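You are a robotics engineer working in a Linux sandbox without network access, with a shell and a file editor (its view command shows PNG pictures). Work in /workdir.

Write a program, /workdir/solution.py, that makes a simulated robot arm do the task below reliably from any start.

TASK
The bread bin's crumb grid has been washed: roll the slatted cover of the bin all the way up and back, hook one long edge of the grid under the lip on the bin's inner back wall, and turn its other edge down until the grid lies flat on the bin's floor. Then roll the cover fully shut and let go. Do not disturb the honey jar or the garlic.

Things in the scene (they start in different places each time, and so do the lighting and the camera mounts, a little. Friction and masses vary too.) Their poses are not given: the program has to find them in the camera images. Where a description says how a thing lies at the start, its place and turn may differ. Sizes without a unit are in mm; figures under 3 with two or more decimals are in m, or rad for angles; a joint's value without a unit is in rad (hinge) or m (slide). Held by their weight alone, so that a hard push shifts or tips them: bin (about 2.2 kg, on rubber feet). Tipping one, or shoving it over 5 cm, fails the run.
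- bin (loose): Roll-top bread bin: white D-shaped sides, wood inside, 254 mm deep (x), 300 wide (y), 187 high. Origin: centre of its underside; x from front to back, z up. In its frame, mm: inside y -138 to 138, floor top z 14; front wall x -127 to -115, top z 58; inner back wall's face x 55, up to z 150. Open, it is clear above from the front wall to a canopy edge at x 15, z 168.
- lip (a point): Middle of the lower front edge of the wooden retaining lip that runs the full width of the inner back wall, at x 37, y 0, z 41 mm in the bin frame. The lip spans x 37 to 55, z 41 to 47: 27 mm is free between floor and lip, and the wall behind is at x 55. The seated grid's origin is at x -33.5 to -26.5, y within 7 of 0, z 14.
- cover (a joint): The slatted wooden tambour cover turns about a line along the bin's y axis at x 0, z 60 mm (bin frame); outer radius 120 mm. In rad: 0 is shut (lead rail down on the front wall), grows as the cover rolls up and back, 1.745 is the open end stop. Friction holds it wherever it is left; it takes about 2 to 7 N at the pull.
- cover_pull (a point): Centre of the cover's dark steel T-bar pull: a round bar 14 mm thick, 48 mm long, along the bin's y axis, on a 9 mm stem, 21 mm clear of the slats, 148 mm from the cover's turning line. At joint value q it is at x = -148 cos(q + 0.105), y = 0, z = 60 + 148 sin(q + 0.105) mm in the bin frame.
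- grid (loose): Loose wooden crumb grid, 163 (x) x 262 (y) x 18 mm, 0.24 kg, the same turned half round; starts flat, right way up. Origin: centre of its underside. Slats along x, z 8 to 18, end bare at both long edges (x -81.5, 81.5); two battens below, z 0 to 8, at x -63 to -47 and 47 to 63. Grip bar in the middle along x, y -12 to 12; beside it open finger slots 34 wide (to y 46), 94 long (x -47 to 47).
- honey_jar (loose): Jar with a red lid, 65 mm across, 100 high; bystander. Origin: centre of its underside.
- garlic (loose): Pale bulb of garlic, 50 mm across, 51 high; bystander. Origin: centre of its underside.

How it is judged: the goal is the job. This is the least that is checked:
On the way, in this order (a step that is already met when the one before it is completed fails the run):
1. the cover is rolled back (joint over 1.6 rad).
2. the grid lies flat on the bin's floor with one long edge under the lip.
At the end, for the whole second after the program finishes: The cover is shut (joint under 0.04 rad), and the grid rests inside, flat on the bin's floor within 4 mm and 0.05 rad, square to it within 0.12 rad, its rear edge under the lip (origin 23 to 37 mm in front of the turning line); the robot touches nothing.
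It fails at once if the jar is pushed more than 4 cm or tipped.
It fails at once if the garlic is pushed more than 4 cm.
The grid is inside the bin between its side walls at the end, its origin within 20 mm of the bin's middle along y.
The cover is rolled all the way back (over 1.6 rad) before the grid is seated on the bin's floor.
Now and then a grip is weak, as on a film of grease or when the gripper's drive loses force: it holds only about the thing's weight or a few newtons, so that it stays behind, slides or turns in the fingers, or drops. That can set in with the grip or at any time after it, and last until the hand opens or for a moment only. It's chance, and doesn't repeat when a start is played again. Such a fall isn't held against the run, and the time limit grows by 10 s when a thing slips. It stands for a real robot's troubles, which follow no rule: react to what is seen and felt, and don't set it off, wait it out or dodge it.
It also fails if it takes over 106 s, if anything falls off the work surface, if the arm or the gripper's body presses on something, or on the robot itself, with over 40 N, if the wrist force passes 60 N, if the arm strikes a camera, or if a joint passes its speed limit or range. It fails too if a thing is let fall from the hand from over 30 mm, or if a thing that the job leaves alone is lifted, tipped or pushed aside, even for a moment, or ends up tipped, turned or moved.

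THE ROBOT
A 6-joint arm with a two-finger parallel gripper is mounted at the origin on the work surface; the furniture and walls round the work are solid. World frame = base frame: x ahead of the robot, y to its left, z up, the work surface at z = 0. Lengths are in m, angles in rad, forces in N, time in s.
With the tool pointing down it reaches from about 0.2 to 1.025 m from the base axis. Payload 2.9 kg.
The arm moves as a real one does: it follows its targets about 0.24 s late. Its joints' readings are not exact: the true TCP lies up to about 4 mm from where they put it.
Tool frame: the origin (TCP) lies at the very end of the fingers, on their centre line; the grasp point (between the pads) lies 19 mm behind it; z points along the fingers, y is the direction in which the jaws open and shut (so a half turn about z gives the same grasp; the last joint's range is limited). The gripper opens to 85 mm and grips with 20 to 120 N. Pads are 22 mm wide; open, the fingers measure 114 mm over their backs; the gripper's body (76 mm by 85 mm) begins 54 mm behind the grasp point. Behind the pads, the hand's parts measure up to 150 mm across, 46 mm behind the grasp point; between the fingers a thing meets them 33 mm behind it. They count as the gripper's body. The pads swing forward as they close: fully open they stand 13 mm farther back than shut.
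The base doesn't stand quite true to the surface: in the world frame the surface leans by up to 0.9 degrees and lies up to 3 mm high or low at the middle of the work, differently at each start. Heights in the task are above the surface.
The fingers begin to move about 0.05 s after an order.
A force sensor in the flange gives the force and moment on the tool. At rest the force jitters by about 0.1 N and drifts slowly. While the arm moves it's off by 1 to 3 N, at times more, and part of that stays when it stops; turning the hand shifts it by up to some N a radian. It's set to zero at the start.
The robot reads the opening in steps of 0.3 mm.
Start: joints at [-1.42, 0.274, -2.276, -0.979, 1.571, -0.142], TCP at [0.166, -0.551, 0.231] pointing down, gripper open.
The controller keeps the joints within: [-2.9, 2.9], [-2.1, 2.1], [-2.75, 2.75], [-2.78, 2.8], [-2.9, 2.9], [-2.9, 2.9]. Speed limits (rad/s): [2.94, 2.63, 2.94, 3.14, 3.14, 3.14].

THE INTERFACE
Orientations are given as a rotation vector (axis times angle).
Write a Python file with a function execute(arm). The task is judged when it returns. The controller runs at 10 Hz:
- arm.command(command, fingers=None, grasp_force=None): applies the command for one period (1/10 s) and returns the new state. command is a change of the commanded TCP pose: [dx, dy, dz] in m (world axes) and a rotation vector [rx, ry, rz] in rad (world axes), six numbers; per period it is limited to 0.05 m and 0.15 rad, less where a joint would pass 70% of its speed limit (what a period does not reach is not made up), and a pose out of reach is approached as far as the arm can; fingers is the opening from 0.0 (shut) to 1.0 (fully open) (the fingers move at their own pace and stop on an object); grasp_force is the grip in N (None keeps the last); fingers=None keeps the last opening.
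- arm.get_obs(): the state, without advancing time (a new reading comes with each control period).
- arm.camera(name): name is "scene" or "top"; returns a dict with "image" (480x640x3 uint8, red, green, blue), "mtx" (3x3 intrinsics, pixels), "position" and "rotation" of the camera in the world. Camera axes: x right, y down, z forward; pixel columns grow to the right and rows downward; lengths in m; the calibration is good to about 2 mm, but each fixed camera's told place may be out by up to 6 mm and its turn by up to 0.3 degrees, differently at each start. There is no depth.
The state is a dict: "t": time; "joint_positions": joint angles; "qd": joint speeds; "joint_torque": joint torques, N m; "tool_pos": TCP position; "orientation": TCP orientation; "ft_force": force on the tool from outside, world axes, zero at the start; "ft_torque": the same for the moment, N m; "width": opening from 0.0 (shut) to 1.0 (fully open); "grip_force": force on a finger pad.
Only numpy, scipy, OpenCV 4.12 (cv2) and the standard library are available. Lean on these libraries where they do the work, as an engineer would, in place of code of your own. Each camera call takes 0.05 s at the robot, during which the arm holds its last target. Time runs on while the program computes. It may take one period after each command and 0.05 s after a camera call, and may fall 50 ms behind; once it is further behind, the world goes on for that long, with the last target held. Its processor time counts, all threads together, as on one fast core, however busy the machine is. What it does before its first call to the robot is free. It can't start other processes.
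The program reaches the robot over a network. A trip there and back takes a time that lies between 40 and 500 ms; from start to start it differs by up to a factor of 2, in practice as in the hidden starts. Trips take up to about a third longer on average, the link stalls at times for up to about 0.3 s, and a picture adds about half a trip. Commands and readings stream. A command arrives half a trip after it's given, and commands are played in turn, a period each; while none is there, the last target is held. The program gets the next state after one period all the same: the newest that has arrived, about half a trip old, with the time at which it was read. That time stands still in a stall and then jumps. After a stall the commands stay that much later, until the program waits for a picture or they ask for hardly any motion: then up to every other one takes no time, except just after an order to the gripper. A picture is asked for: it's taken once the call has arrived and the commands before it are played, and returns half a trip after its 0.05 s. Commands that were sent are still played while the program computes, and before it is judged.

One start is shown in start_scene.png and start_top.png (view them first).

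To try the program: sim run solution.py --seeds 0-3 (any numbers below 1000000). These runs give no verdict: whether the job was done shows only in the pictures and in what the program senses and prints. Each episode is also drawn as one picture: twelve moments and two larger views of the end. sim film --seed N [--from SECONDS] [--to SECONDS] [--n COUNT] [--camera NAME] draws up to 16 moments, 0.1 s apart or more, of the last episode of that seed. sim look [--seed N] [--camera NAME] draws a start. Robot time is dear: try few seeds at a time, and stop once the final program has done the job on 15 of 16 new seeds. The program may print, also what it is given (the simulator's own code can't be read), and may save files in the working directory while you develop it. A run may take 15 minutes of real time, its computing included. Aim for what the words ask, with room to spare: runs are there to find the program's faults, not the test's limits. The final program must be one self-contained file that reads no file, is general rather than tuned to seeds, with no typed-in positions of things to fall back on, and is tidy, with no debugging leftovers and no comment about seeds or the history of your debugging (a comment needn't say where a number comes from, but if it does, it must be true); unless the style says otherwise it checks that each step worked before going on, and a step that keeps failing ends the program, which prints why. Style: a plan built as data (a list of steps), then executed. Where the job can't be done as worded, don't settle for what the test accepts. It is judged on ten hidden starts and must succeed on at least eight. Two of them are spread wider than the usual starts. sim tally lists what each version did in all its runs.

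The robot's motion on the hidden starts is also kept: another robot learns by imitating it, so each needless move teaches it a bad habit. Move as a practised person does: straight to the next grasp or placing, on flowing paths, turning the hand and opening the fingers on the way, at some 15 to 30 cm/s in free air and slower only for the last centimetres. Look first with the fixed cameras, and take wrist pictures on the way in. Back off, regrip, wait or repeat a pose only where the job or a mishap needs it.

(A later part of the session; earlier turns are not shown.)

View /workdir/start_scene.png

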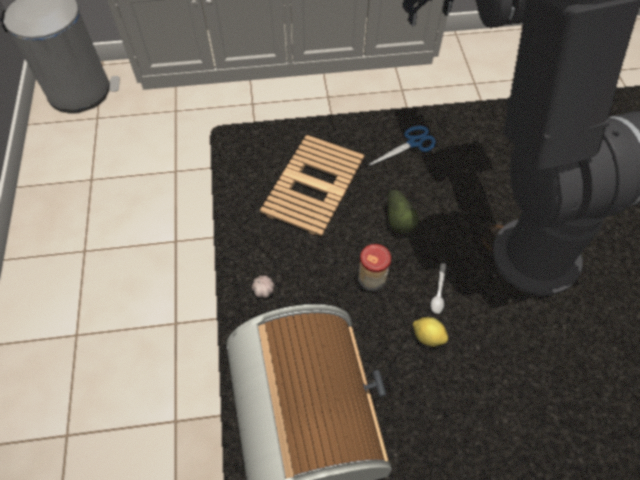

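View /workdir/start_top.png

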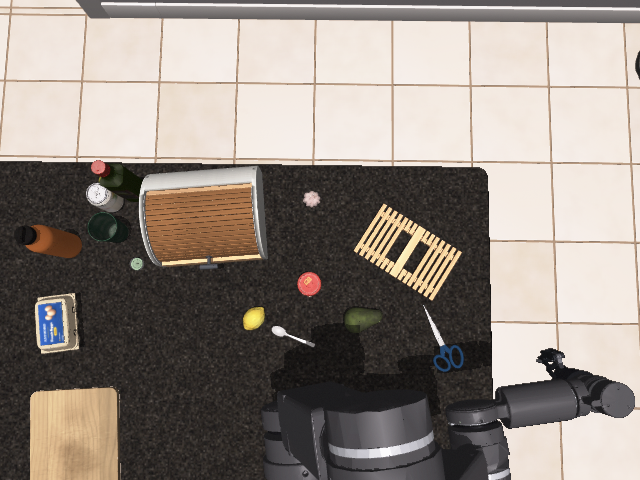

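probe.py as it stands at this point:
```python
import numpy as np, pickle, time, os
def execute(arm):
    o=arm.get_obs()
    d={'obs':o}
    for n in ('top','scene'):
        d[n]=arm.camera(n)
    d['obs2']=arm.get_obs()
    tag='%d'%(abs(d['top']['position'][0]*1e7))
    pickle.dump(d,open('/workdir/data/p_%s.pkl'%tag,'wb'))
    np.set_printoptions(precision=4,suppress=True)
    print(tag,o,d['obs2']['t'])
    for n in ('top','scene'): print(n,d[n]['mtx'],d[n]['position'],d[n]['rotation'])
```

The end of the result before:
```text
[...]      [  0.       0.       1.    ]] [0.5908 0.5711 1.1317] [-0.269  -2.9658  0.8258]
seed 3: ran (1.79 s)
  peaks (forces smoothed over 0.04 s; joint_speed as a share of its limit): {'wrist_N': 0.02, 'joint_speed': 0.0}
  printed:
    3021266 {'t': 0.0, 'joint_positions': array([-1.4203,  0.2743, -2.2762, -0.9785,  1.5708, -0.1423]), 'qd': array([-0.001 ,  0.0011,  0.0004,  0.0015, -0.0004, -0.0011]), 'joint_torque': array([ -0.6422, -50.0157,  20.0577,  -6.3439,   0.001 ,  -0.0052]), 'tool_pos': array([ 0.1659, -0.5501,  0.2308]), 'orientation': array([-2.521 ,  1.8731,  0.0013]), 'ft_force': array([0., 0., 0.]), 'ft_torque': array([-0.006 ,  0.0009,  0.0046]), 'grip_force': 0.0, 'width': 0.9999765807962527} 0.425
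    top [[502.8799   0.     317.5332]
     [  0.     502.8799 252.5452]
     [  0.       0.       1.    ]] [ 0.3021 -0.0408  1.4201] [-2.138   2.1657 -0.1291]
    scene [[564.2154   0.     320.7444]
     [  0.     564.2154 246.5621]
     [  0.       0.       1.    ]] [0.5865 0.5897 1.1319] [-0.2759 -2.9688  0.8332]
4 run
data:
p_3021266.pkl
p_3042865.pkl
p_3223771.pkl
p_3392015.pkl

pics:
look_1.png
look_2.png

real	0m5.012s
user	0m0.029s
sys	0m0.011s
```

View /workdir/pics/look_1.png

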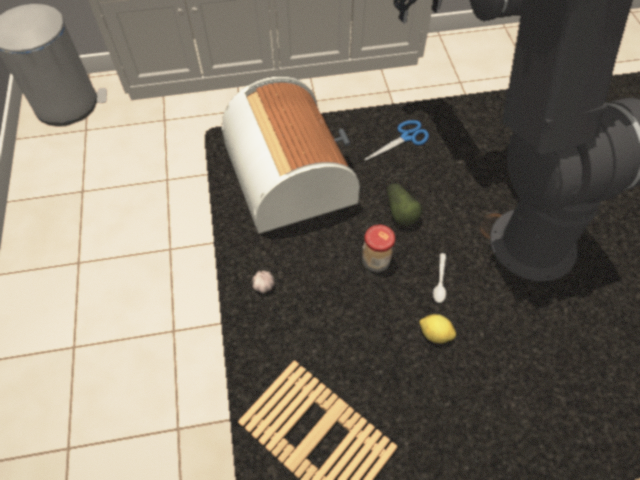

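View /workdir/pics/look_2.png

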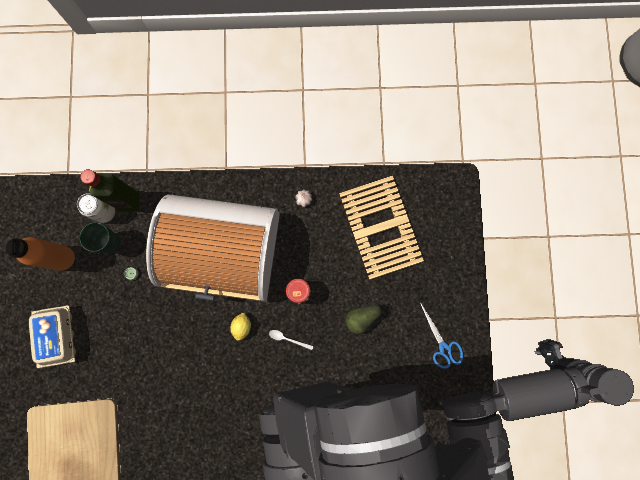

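```bash
cd /workdir; cat > probe.py <<'E'
import numpy as np, pickle
def execute(arm):
    d={}
    for n in ('top','scene'):
        d[n]=arm.camera(n)
    tag='%d'%(abs(d['top']['position'][0]*1e7))
    pickle.dump(d,open('/workdir/data/p_%s.pkl'%tag,'wb'))
    print(tag)
E
sim run probe.py --seeds 4-23 > /tmp/o.txt; python3 - <<'E'
import re,os,pickle,cv2,numpy as np
t=open('/tmp/o.txt').read()
m=dict(re.findall(r'seed (\d+):.*?printed:\s+(\d+)',t,re.S))
m.update({'0':'3223771','1':'3392015','2':'3042865','3':'3021266'})
for s,g in m.items(): os.rename(f'data/p_{g}.pkl',f'data/s{s}.pkl')
for n in('top','scene'):
  for k in range(2):
    ims=[pickle.load(open(f'data/s{s}.pkl','rb'))[n]['image'][:,:,::-1] for s in range(12*k,12*k+12)]
    ims=[np.ascontiguousarray(i[110:400,40:540] if n=='top' else i[40:480,130:560]) for i in ims]
    cv2.imwrite(f'pics/m_{n}{k}.png',np.vstack([np.hstack(ims[i*4:i*4+4]) for i in range(3)]))
E
```

View /workdir/pics/m_top0.png

View /workdir/pics/m_top1.png

View /workdir/pics/m_scene0.png

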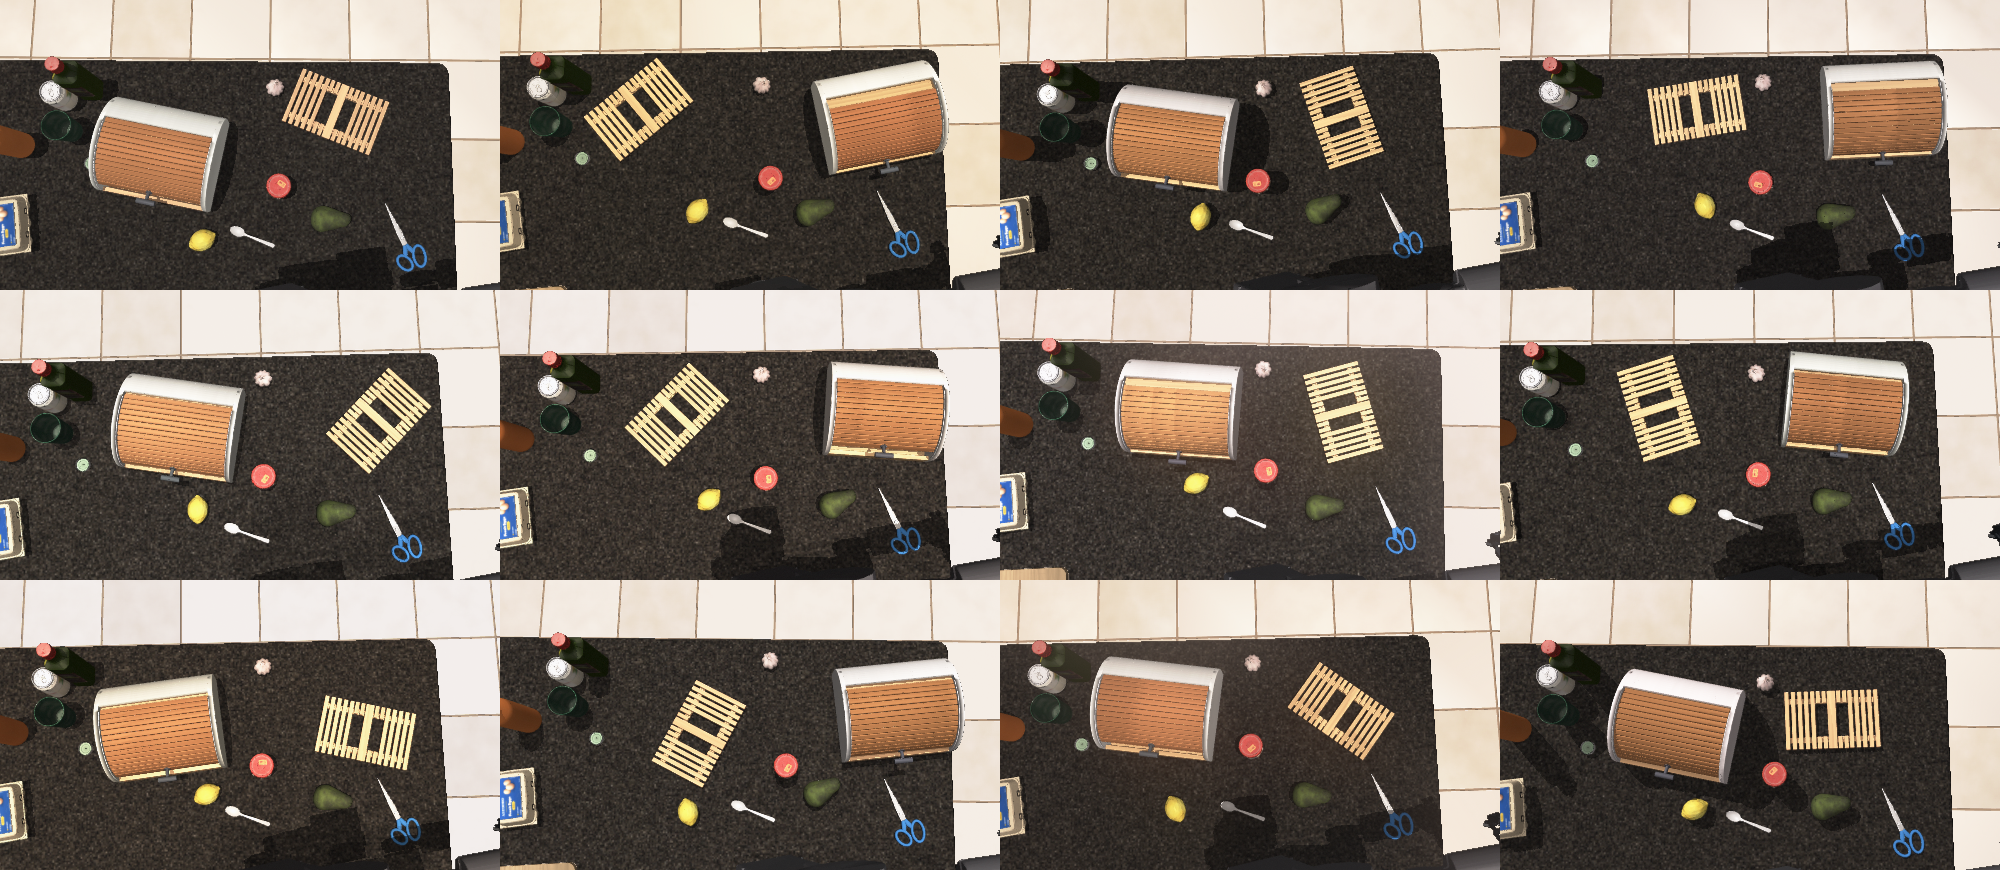

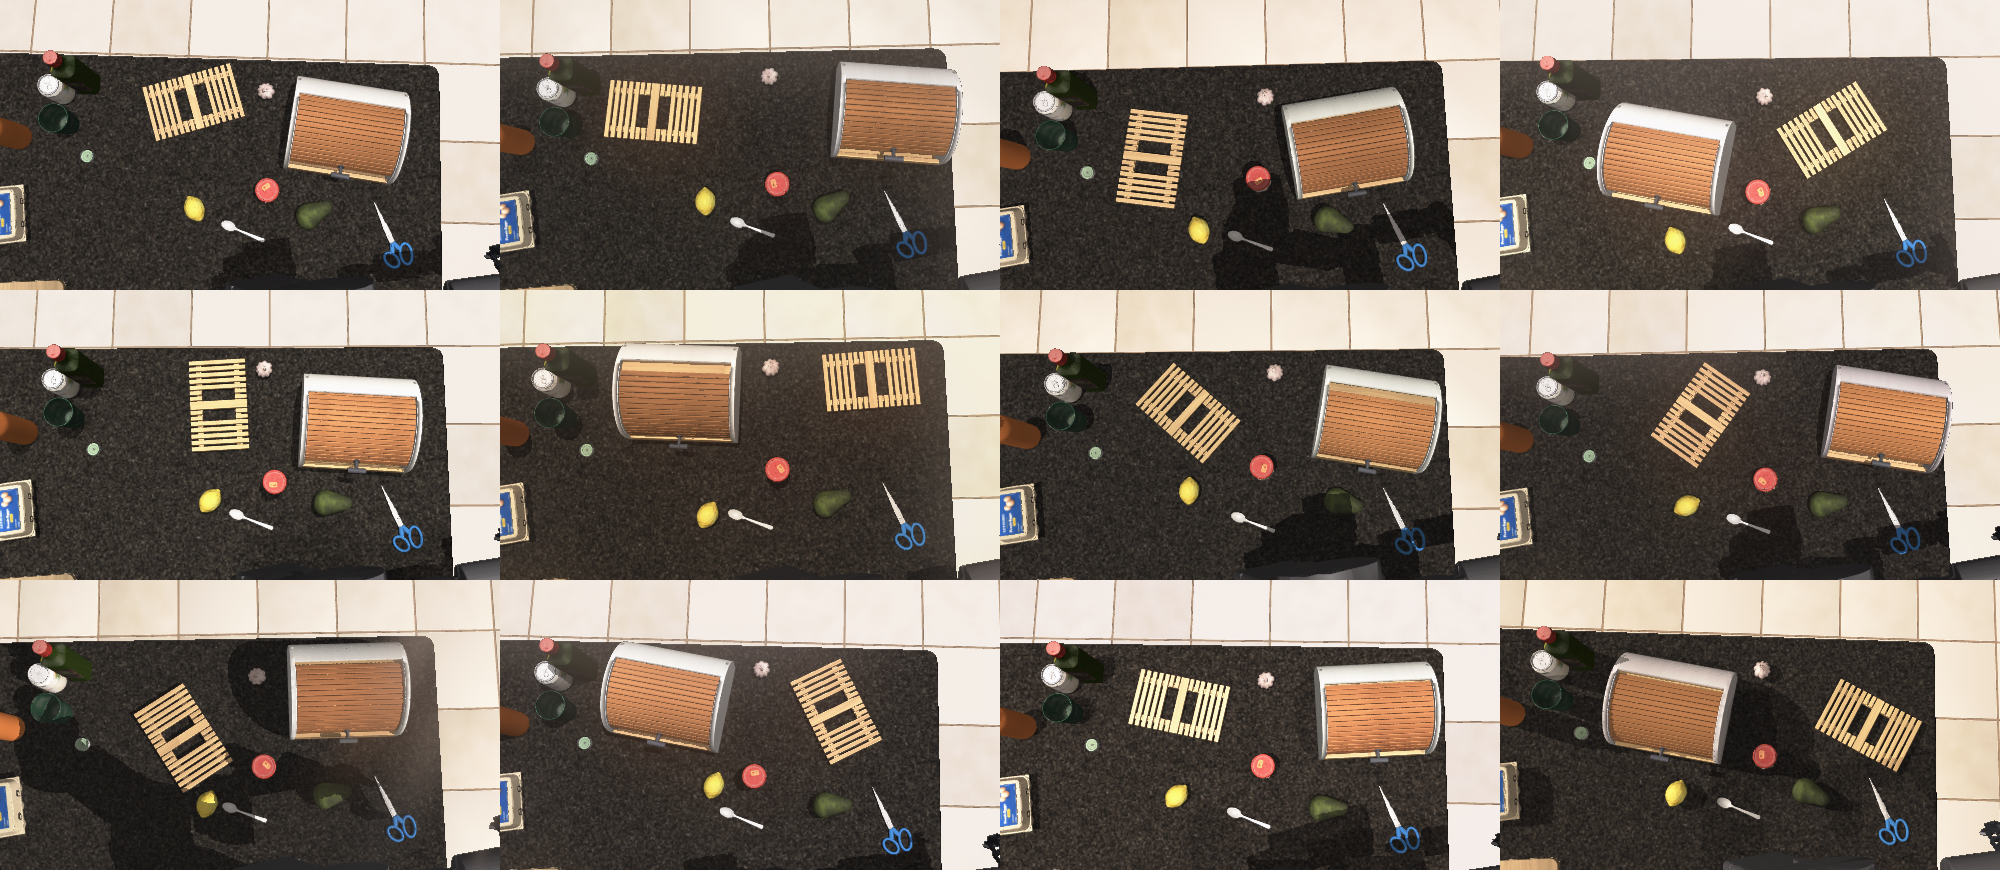

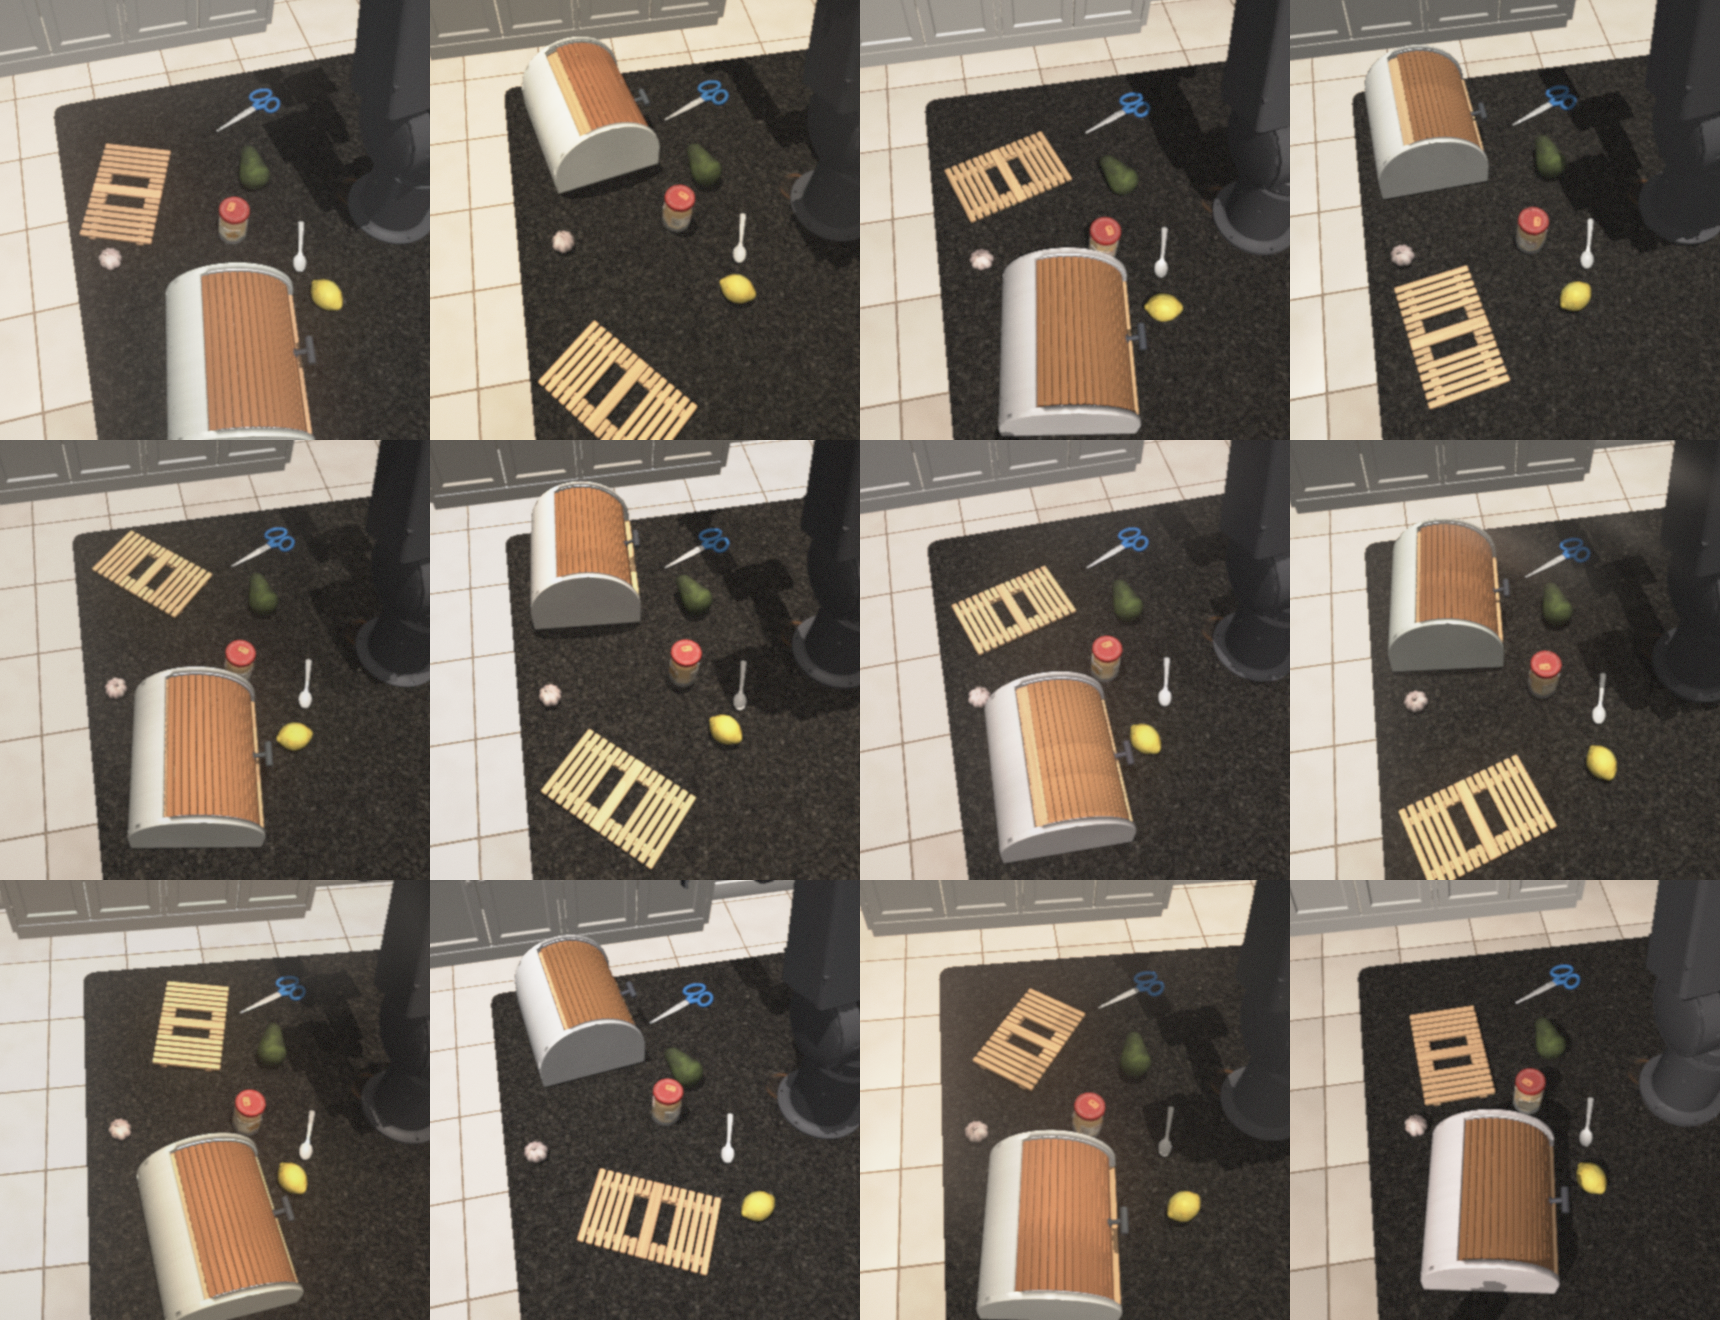

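```bash
cd /workdir; cat > util.py <<'E'
import pickle,cv2,numpy as np
def load(s): return pickle.load(open(f'/workdir/data/s{s}.pkl','rb'))
def crop(im,c,h=90,k=5):
    M=np.array([[k,0,k*(h-c[0])+(k-1)/2],[0,k,k*(h-c[1])+(k-1)/2]],float)
    return cv2.warpAffine(np.ascontiguousarray(im[:,:,::-1]),M,(2*h*k,2*h*k),flags=cv2.INTER_CUBIC)
E
python3 - <<'E'
from util import *
a=[crop(load(0)['top']['image'],(200,265)),crop(load(1)['top']['image'],(420,230))]
b=[crop(load(2)['scene']['image'],(340,380),112,4),crop(load(1)['scene']['image'],(290,150),112,4)]
b=[cv2.resize(x,(900,900)) for x in b]
cv2.imwrite('pics/z.png',np.vstack([np.hstack(a),np.hstack(b)]))
a=[crop(load(0)['top']['image'],(376,222),64,7),crop(load(3)['scene']['image'],(290,375),90,5)[:896,:896]]
cv2.imwrite('pics/z2.png',np.hstack(a))
E
```

View /workdir/pics/z.png

View /workdir/pics/z2.png

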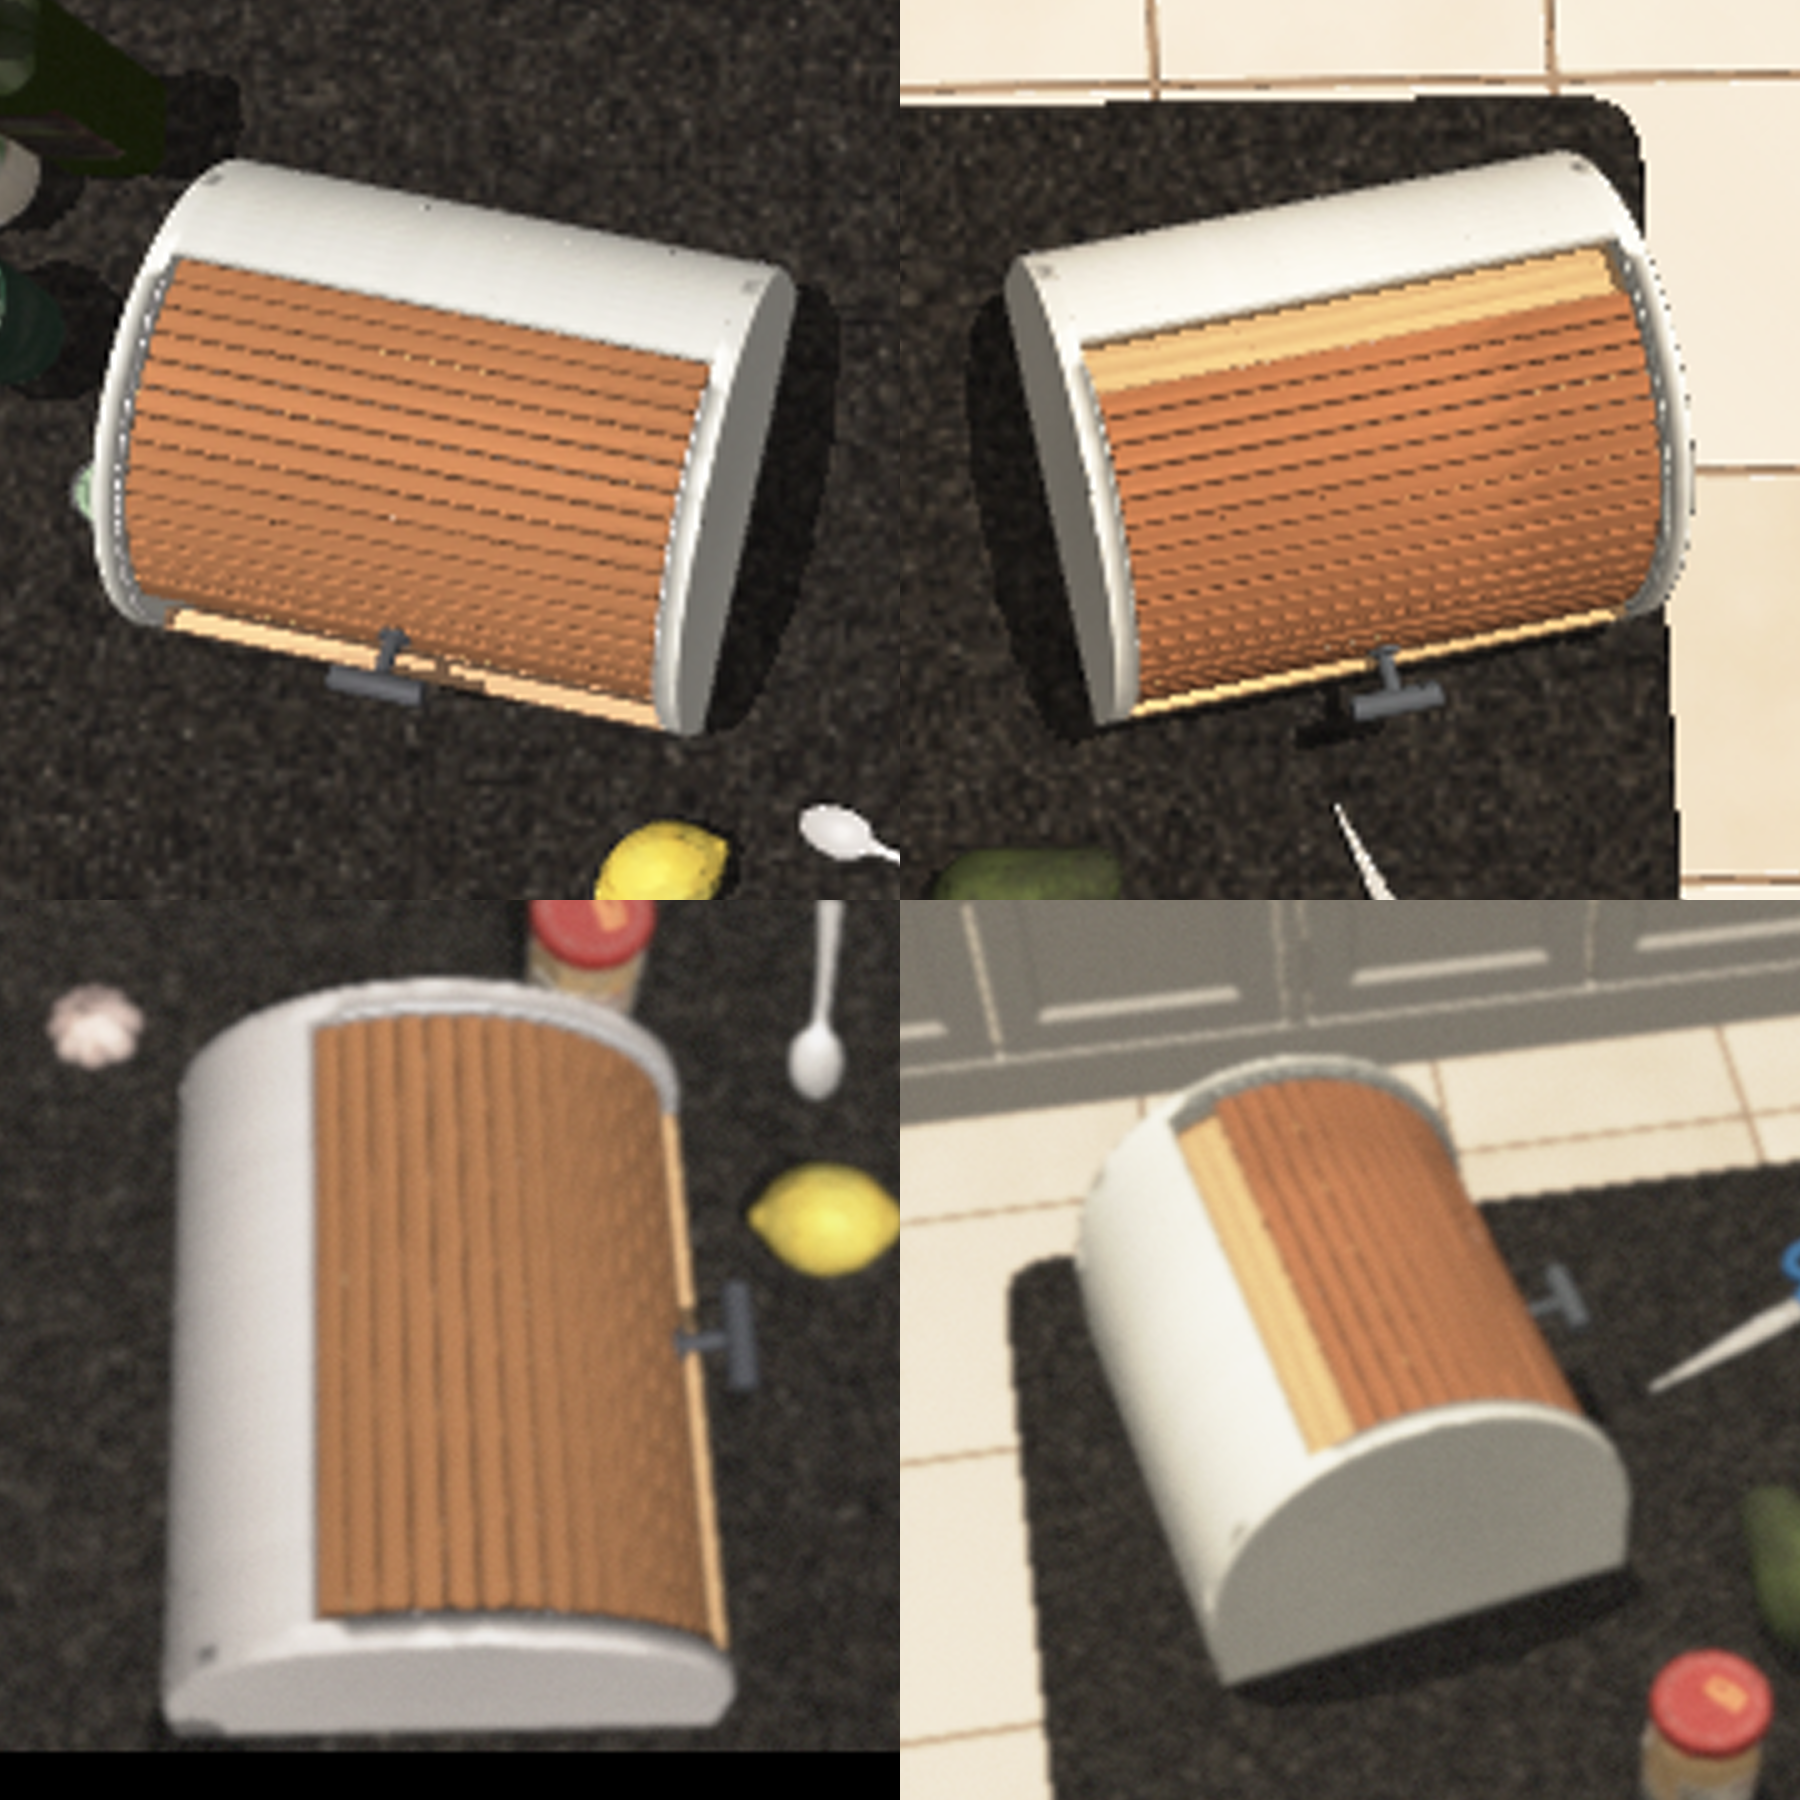

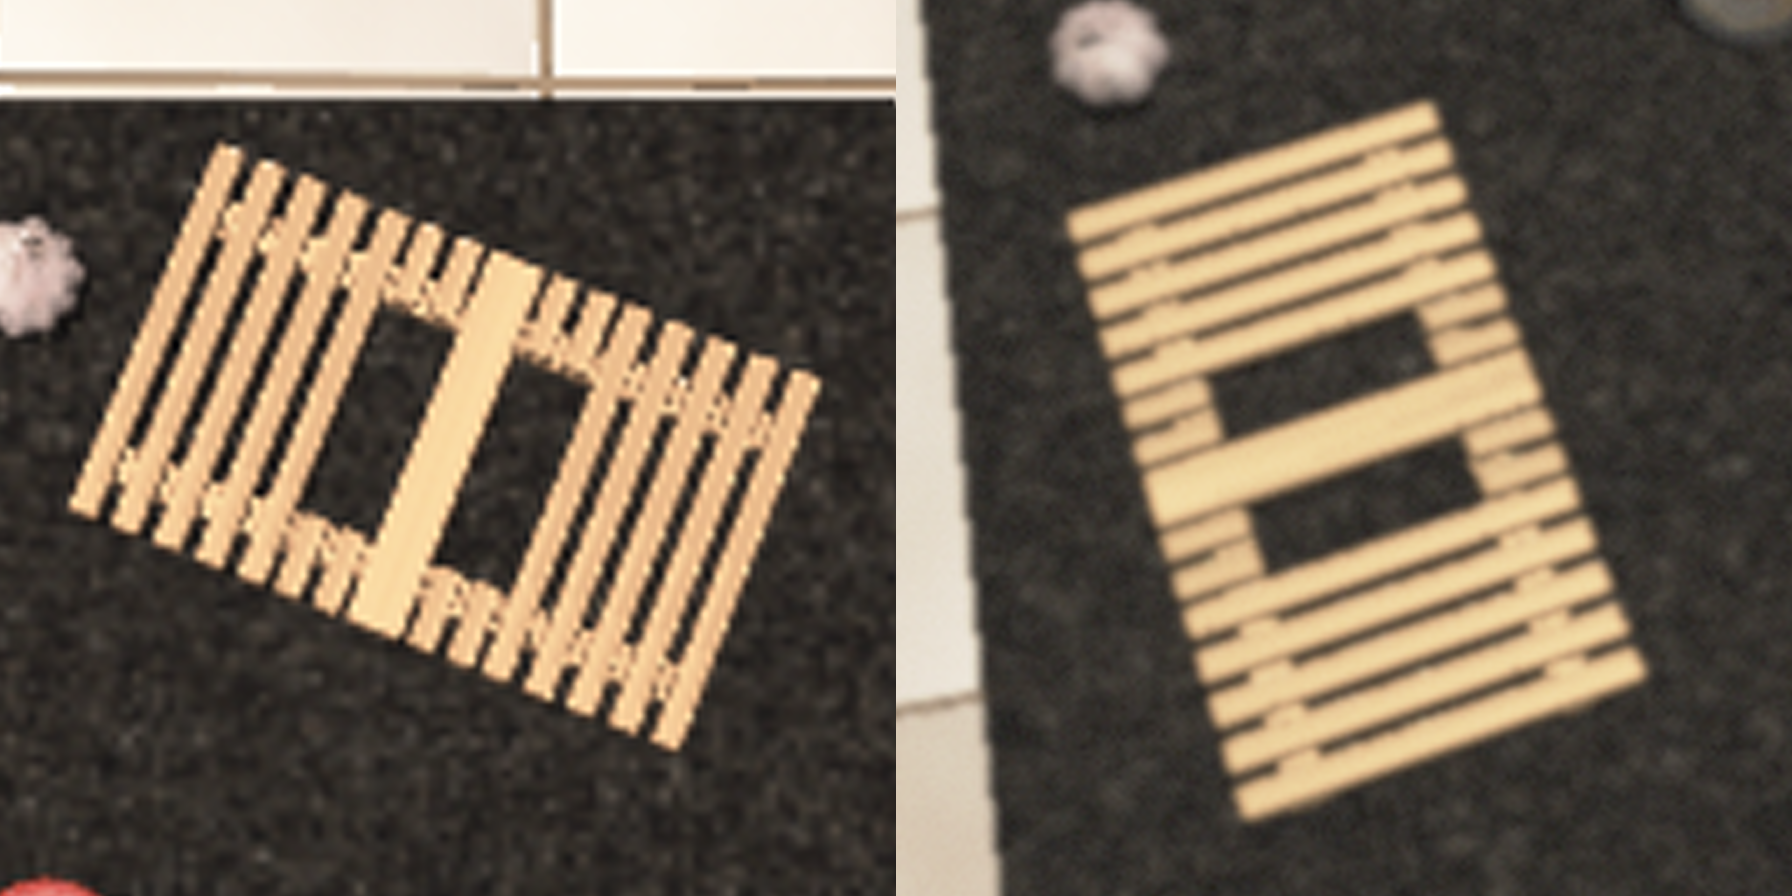

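```bash
cd /workdir; cat > v0.py <<'E'
import cv2,numpy as np,time
from scipy.spatial.transform import Rotation as Rot
from util import *
def proj(cam,P):
    R=Rot.from_rotvec(cam['rotation']).as_matrix()
    c=(P-cam['position'])@R
    return (c@cam['mtx'].T)[...,:2]/c[...,2:]
def plan(cam,z,x0=0.1,x1=1.0,y0=-0.7,y1=0.7,s=0.004):
    X,Y=np.meshgrid(np.arange(x0,x1,s),np.arange(y0,y1,s))
    uv=proj(cam,np.stack([X,Y,0*X+z],-1)).astype(np.float32)
    return cv2.remap(cv2.GaussianBlur(cam['image'],(0,0),.8),uv,None,cv2.INTER_LINEAR)
if __name__=='__main__':
  rows=[]
  for s in range(24):
    c=load(s)['top']; im=plan(c,0.018).astype(np.float32)
    wood=(im[...,0]-im[...,2]); orange=im[...,0]-im[...,1]
    rows.append(np.hstack([np.clip(wood*2,0,255),np.clip(orange*3,0,255)]))
  cv2.imwrite('pics/z.png',np.vstack([np.hstack(rows[i*4:i*4+4]) for i in range(6)])[:1400])
E
python3 v0.py
```

View /workdir/pics/z.png

```text
[ WARN:0@0.450] global loadsave.cpp:1063 imwrite_ Unsupported depth image for selected encoder is fallbacked to CV_8U.
```

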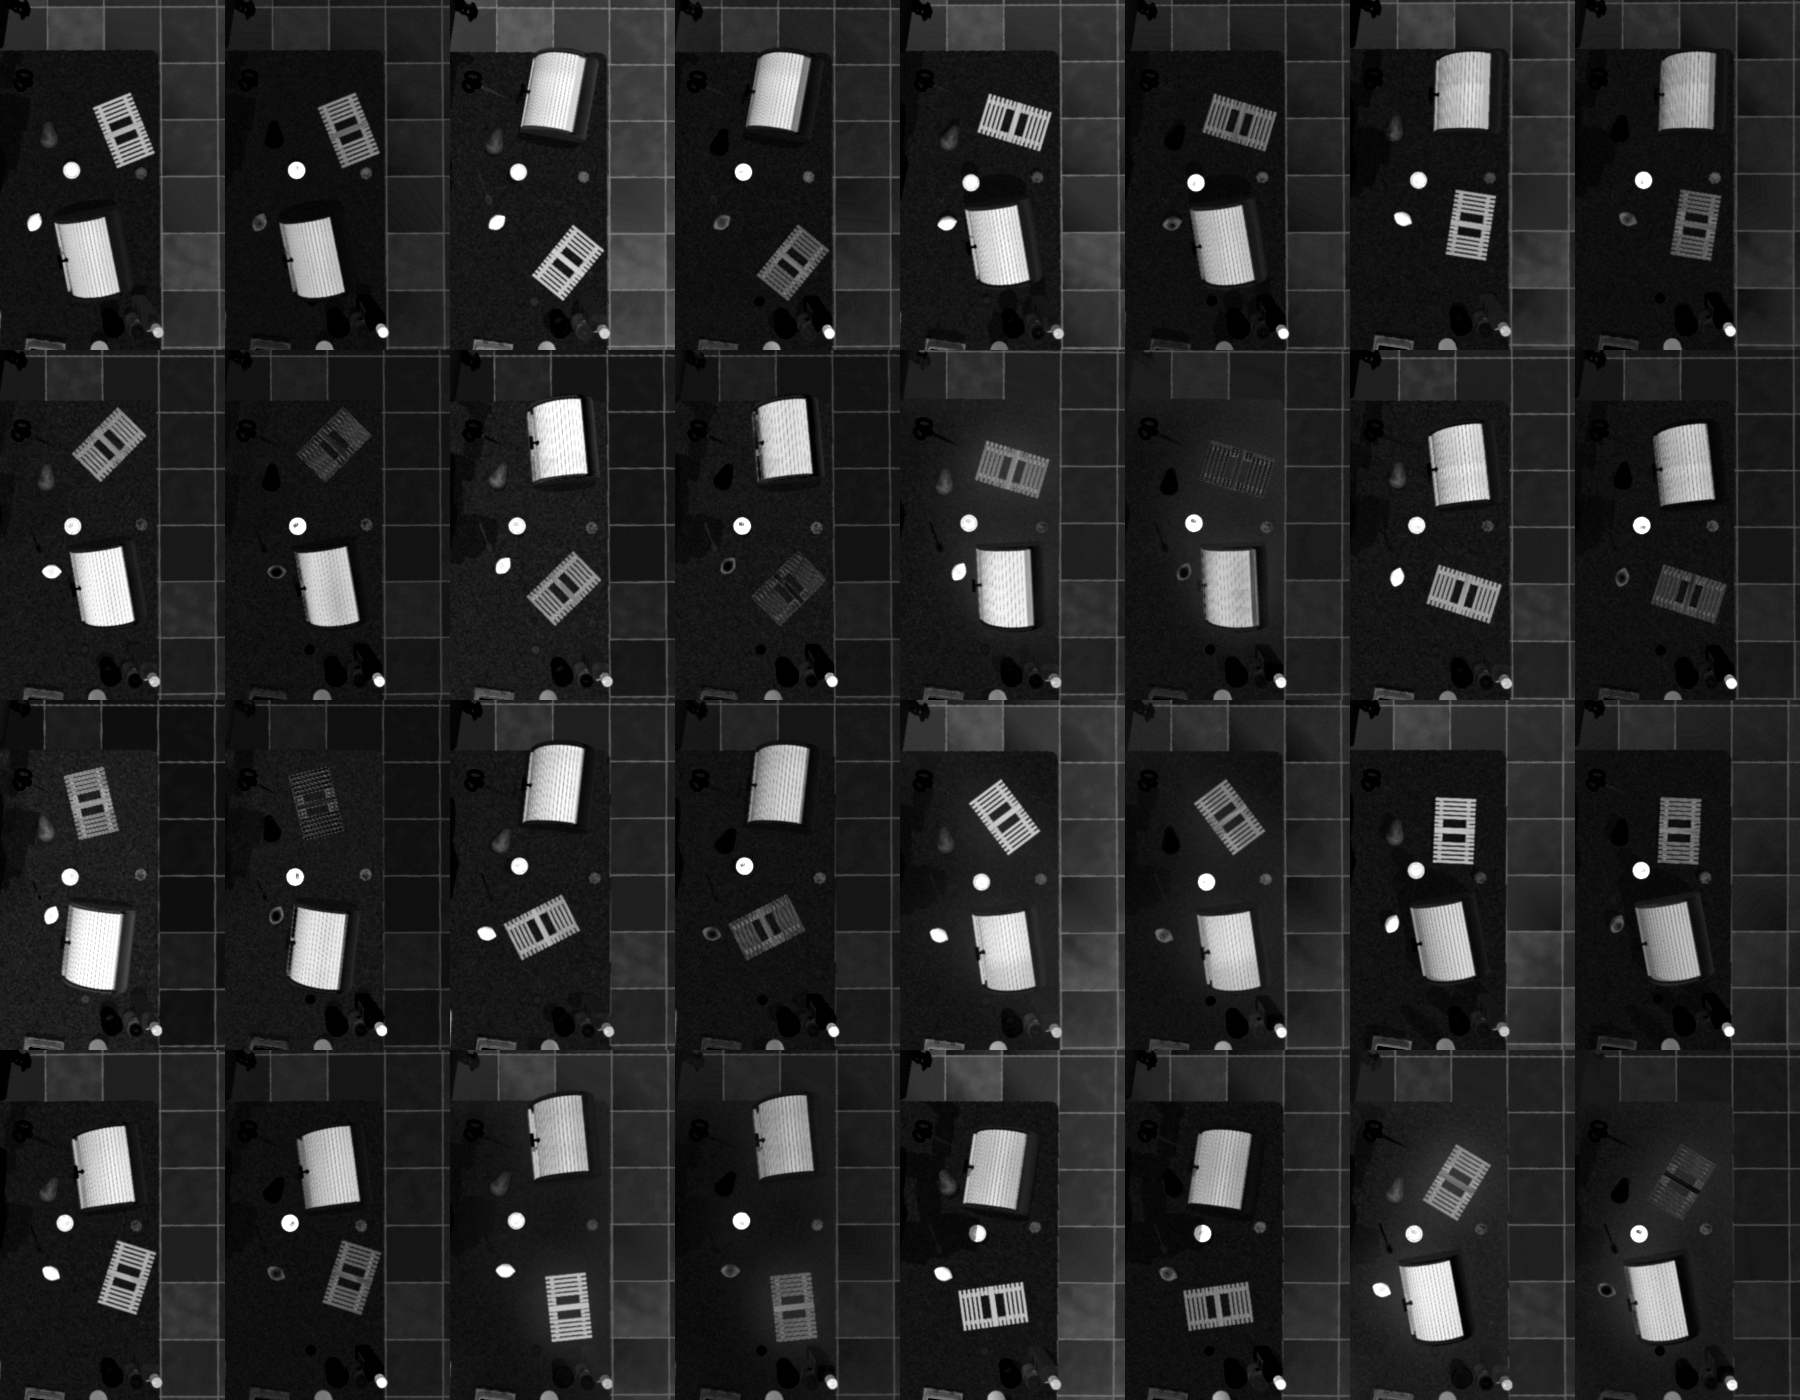

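```bash
cd /workdir; cat > v1.py <<'E'
from v0 import *
def Rz(a): return Rot.from_rotvec([0,0,a]).as_matrix()
def search(cam,feat,z,shape,half,yaws,s=0.005):
    xs=np.arange(0.1,1.05,s); ys=np.arange(-0.75,0.75,s)
    X,Y=np.meshgrid(xs,ys)
    uv=proj(cam,np.stack([X,Y,0*X+z],-1)).astype(np.float32)
    im=cv2.remap(cv2.GaussianBlur(feat,(0,0),1.0),uv,None,cv2.INTER_LINEAR)
    n=int(half/s); u,v=np.meshgrid(*[np.arange(-n,n+1)*s]*2)
    best=(-1,)
    for a in yaws:
        t=shape(np.cos(a)*u+np.sin(a)*v,-np.sin(a)*u+np.cos(a)*v).astype(np.float32)
        _,m,_,(i,j)=cv2.minMaxLoc(cv2.filter2D(im,-1,t))
        if m>best[0]: best=(m,xs[i],ys[j],a)
    return best
def gshape(x,y):
    x,y=abs(x),abs(y)
    body=(x<.0815)&(y<.131); slot=(x<.047)&(y>.012)&(y<.046); ring=(x<.1)&(y<.15)&~body
    wood=body&~slot
    return wood/wood.sum()-.6*slot/slot.sum()-.5*ring/ring.sum()
def bshape(x,y):
    body=(x>-.125)&(x<.02)&(abs(y)<.138); ring=(x>-.145)&(x<.04)&(abs(y)<.158)&~body
    return body/body.sum()-ring/ring.sum()
def coarse(c):
    im=c['image'].astype(np.float32)
    b=search(c,np.clip(im[...,0]-im[...,2],0,120),.14,bshape,.22,np.arange(-.7,.71,.07))
    g=search(c,np.clip(im[...,0]-im[...,2],0,120),.018,gshape,.18,np.arange(-np.pi/2,np.pi/2,np.pi/36))
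    return b,g
if __name__=='__main__':
  acc=0;out={}
  for s in range(24):
    c=load(s)['top']; t=time.time(); b,g=coarse(c); t=time.time()-t
    u,v=np.meshgrid(np.arange(-150,150.1,.5),np.arange(-100,100.1,.5))
    def rect(g):
        P=np.stack([v,u,0*u+18],-1)/1000@Rz(g[3]).T+[g[1],g[2],0]
        return cv2.remap(c['image'][...,1].astype(np.float32),proj(c,P).astype(np.float32),None,cv2.INTER_CUBIC)
    r=rect(g)
    if s==0: T=((abs(v)<81.5)&(abs(u)<131)&~((abs(v)<47)&(abs(u)>12)&(abs(u)<46))).astype(np.float32)
    W=np.eye(2,3,dtype=np.float32)
    _,W=cv2.findTransformECC(cv2.GaussianBlur(T,(0,0),9),cv2.GaussianBlur(r,(0,0),9),W,cv2.MOTION_EUCLIDEAN)
    r=cv2.warpAffine(r,W,r.shape[::-1],flags=cv2.WARP_INVERSE_MAP|cv2.INTER_LINEAR); acc=acc+r+r[::-1,::-1]
    print(s,np.round(b,3),np.round(g,3),round(t,2))
  acc/=48
  cv2.imwrite('pics/z.png',cv2.resize(acc,None,fx=2,fy=2).clip(0,255).astype(np.uint8))
  for name,p,ax in(('mid',acc[160:240].mean(0),u[0]),('end',acc[45:65].mean(0),u[0]),('x',acc[:,290:310].mean(1),v[:,0]),('x2',acc[:,340:375].mean(1),v[:,0])):
    h=130; i=np.nonzero(np.diff(p>h))[0]; print(name,np.round(ax[i]+.5*(h-p[i])/(p[i+1]-p[i]),1))
E
python3 v1.py
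```

View /workdir/pics/z.png

```text
0 [64.354  0.51   0.29  -0.21 ] [53.724  0.595 -0.18  -0.349] 0.21
1 [62.92  0.57 -0.3   0.21] [58.811  0.57   0.35   0.698] 0.21
2 [64.918  0.55   0.245 -0.14 ] [54.582  0.555 -0.21  -1.309] 0.22
3 [57.042  0.605 -0.315  0.   ] [50.346  0.58   0.2    0.175] 0.23
4 [68.668  0.57   0.215 -0.14 ] [39.009  0.535 -0.325  0.785] 0.22
5 [69.701  0.585 -0.33  -0.07 ] [37.686  0.555  0.25   0.785] 0.22
6 [64.038  0.58   0.225 -0.07 ] [23.015  0.545 -0.225 -1.309] 0.22
7 [63.879  0.595 -0.24  -0.14 ] [45.549  0.555  0.275 -1.222] 0.22
8 [61.056  0.53   0.28   0.14 ] [35.896  0.465 -0.29  -0.262] 0.19
9 [68.74   0.575 -0.335  0.07 ] [45.991  0.465  0.205  1.134] 0.21
10 [61.023  0.575  0.27  -0.14 ] [51.354  0.515 -0.23  -0.611] 0.21
11 [63.078  0.53   0.23  -0.21 ] [54.401  0.515 -0.18   0.087] 0.15
12 [67.786  0.57  -0.225 -0.14 ] [48.763  0.605  0.21   0.349] 0.15
13 [53.098  0.595 -0.34  -0.07 ] [46.247  0.575  0.325 -0.087] 0.15
14 [51.987  0.49  -0.205  0.14 ] [55.084  0.47   0.325  1.396] 0.15
Traceback (most recent call last):
  File "/workdir/v1.py", line 39, in <module>
    _,W=cv2.findTransformECC(cv2.GaussianBlur(T,(0,0),9),cv2.GaussianBlur(r,(0,0),9),W,cv2.MOTION_EUCLIDEAN)
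        ~~~~~~~~~~~~~~~~~~~~^^^^^^^^^^^^^^^^^^^^^^^^^^^^^^^^^^^^^^^^^^^^^^^^^^^^^^^^^^^^^^^^^^^^^^^^^^^^^^^^
cv2.error: OpenCV(4.12.0) /io/opencv/modules/video/src/ecc.cpp:589: error: (-7:Iterations do not converge) The algorithm stopped before its convergence. The correlation is going to be minimized. Images may be uncorrelated or non-overlapped in function 'findTransformECC'
```

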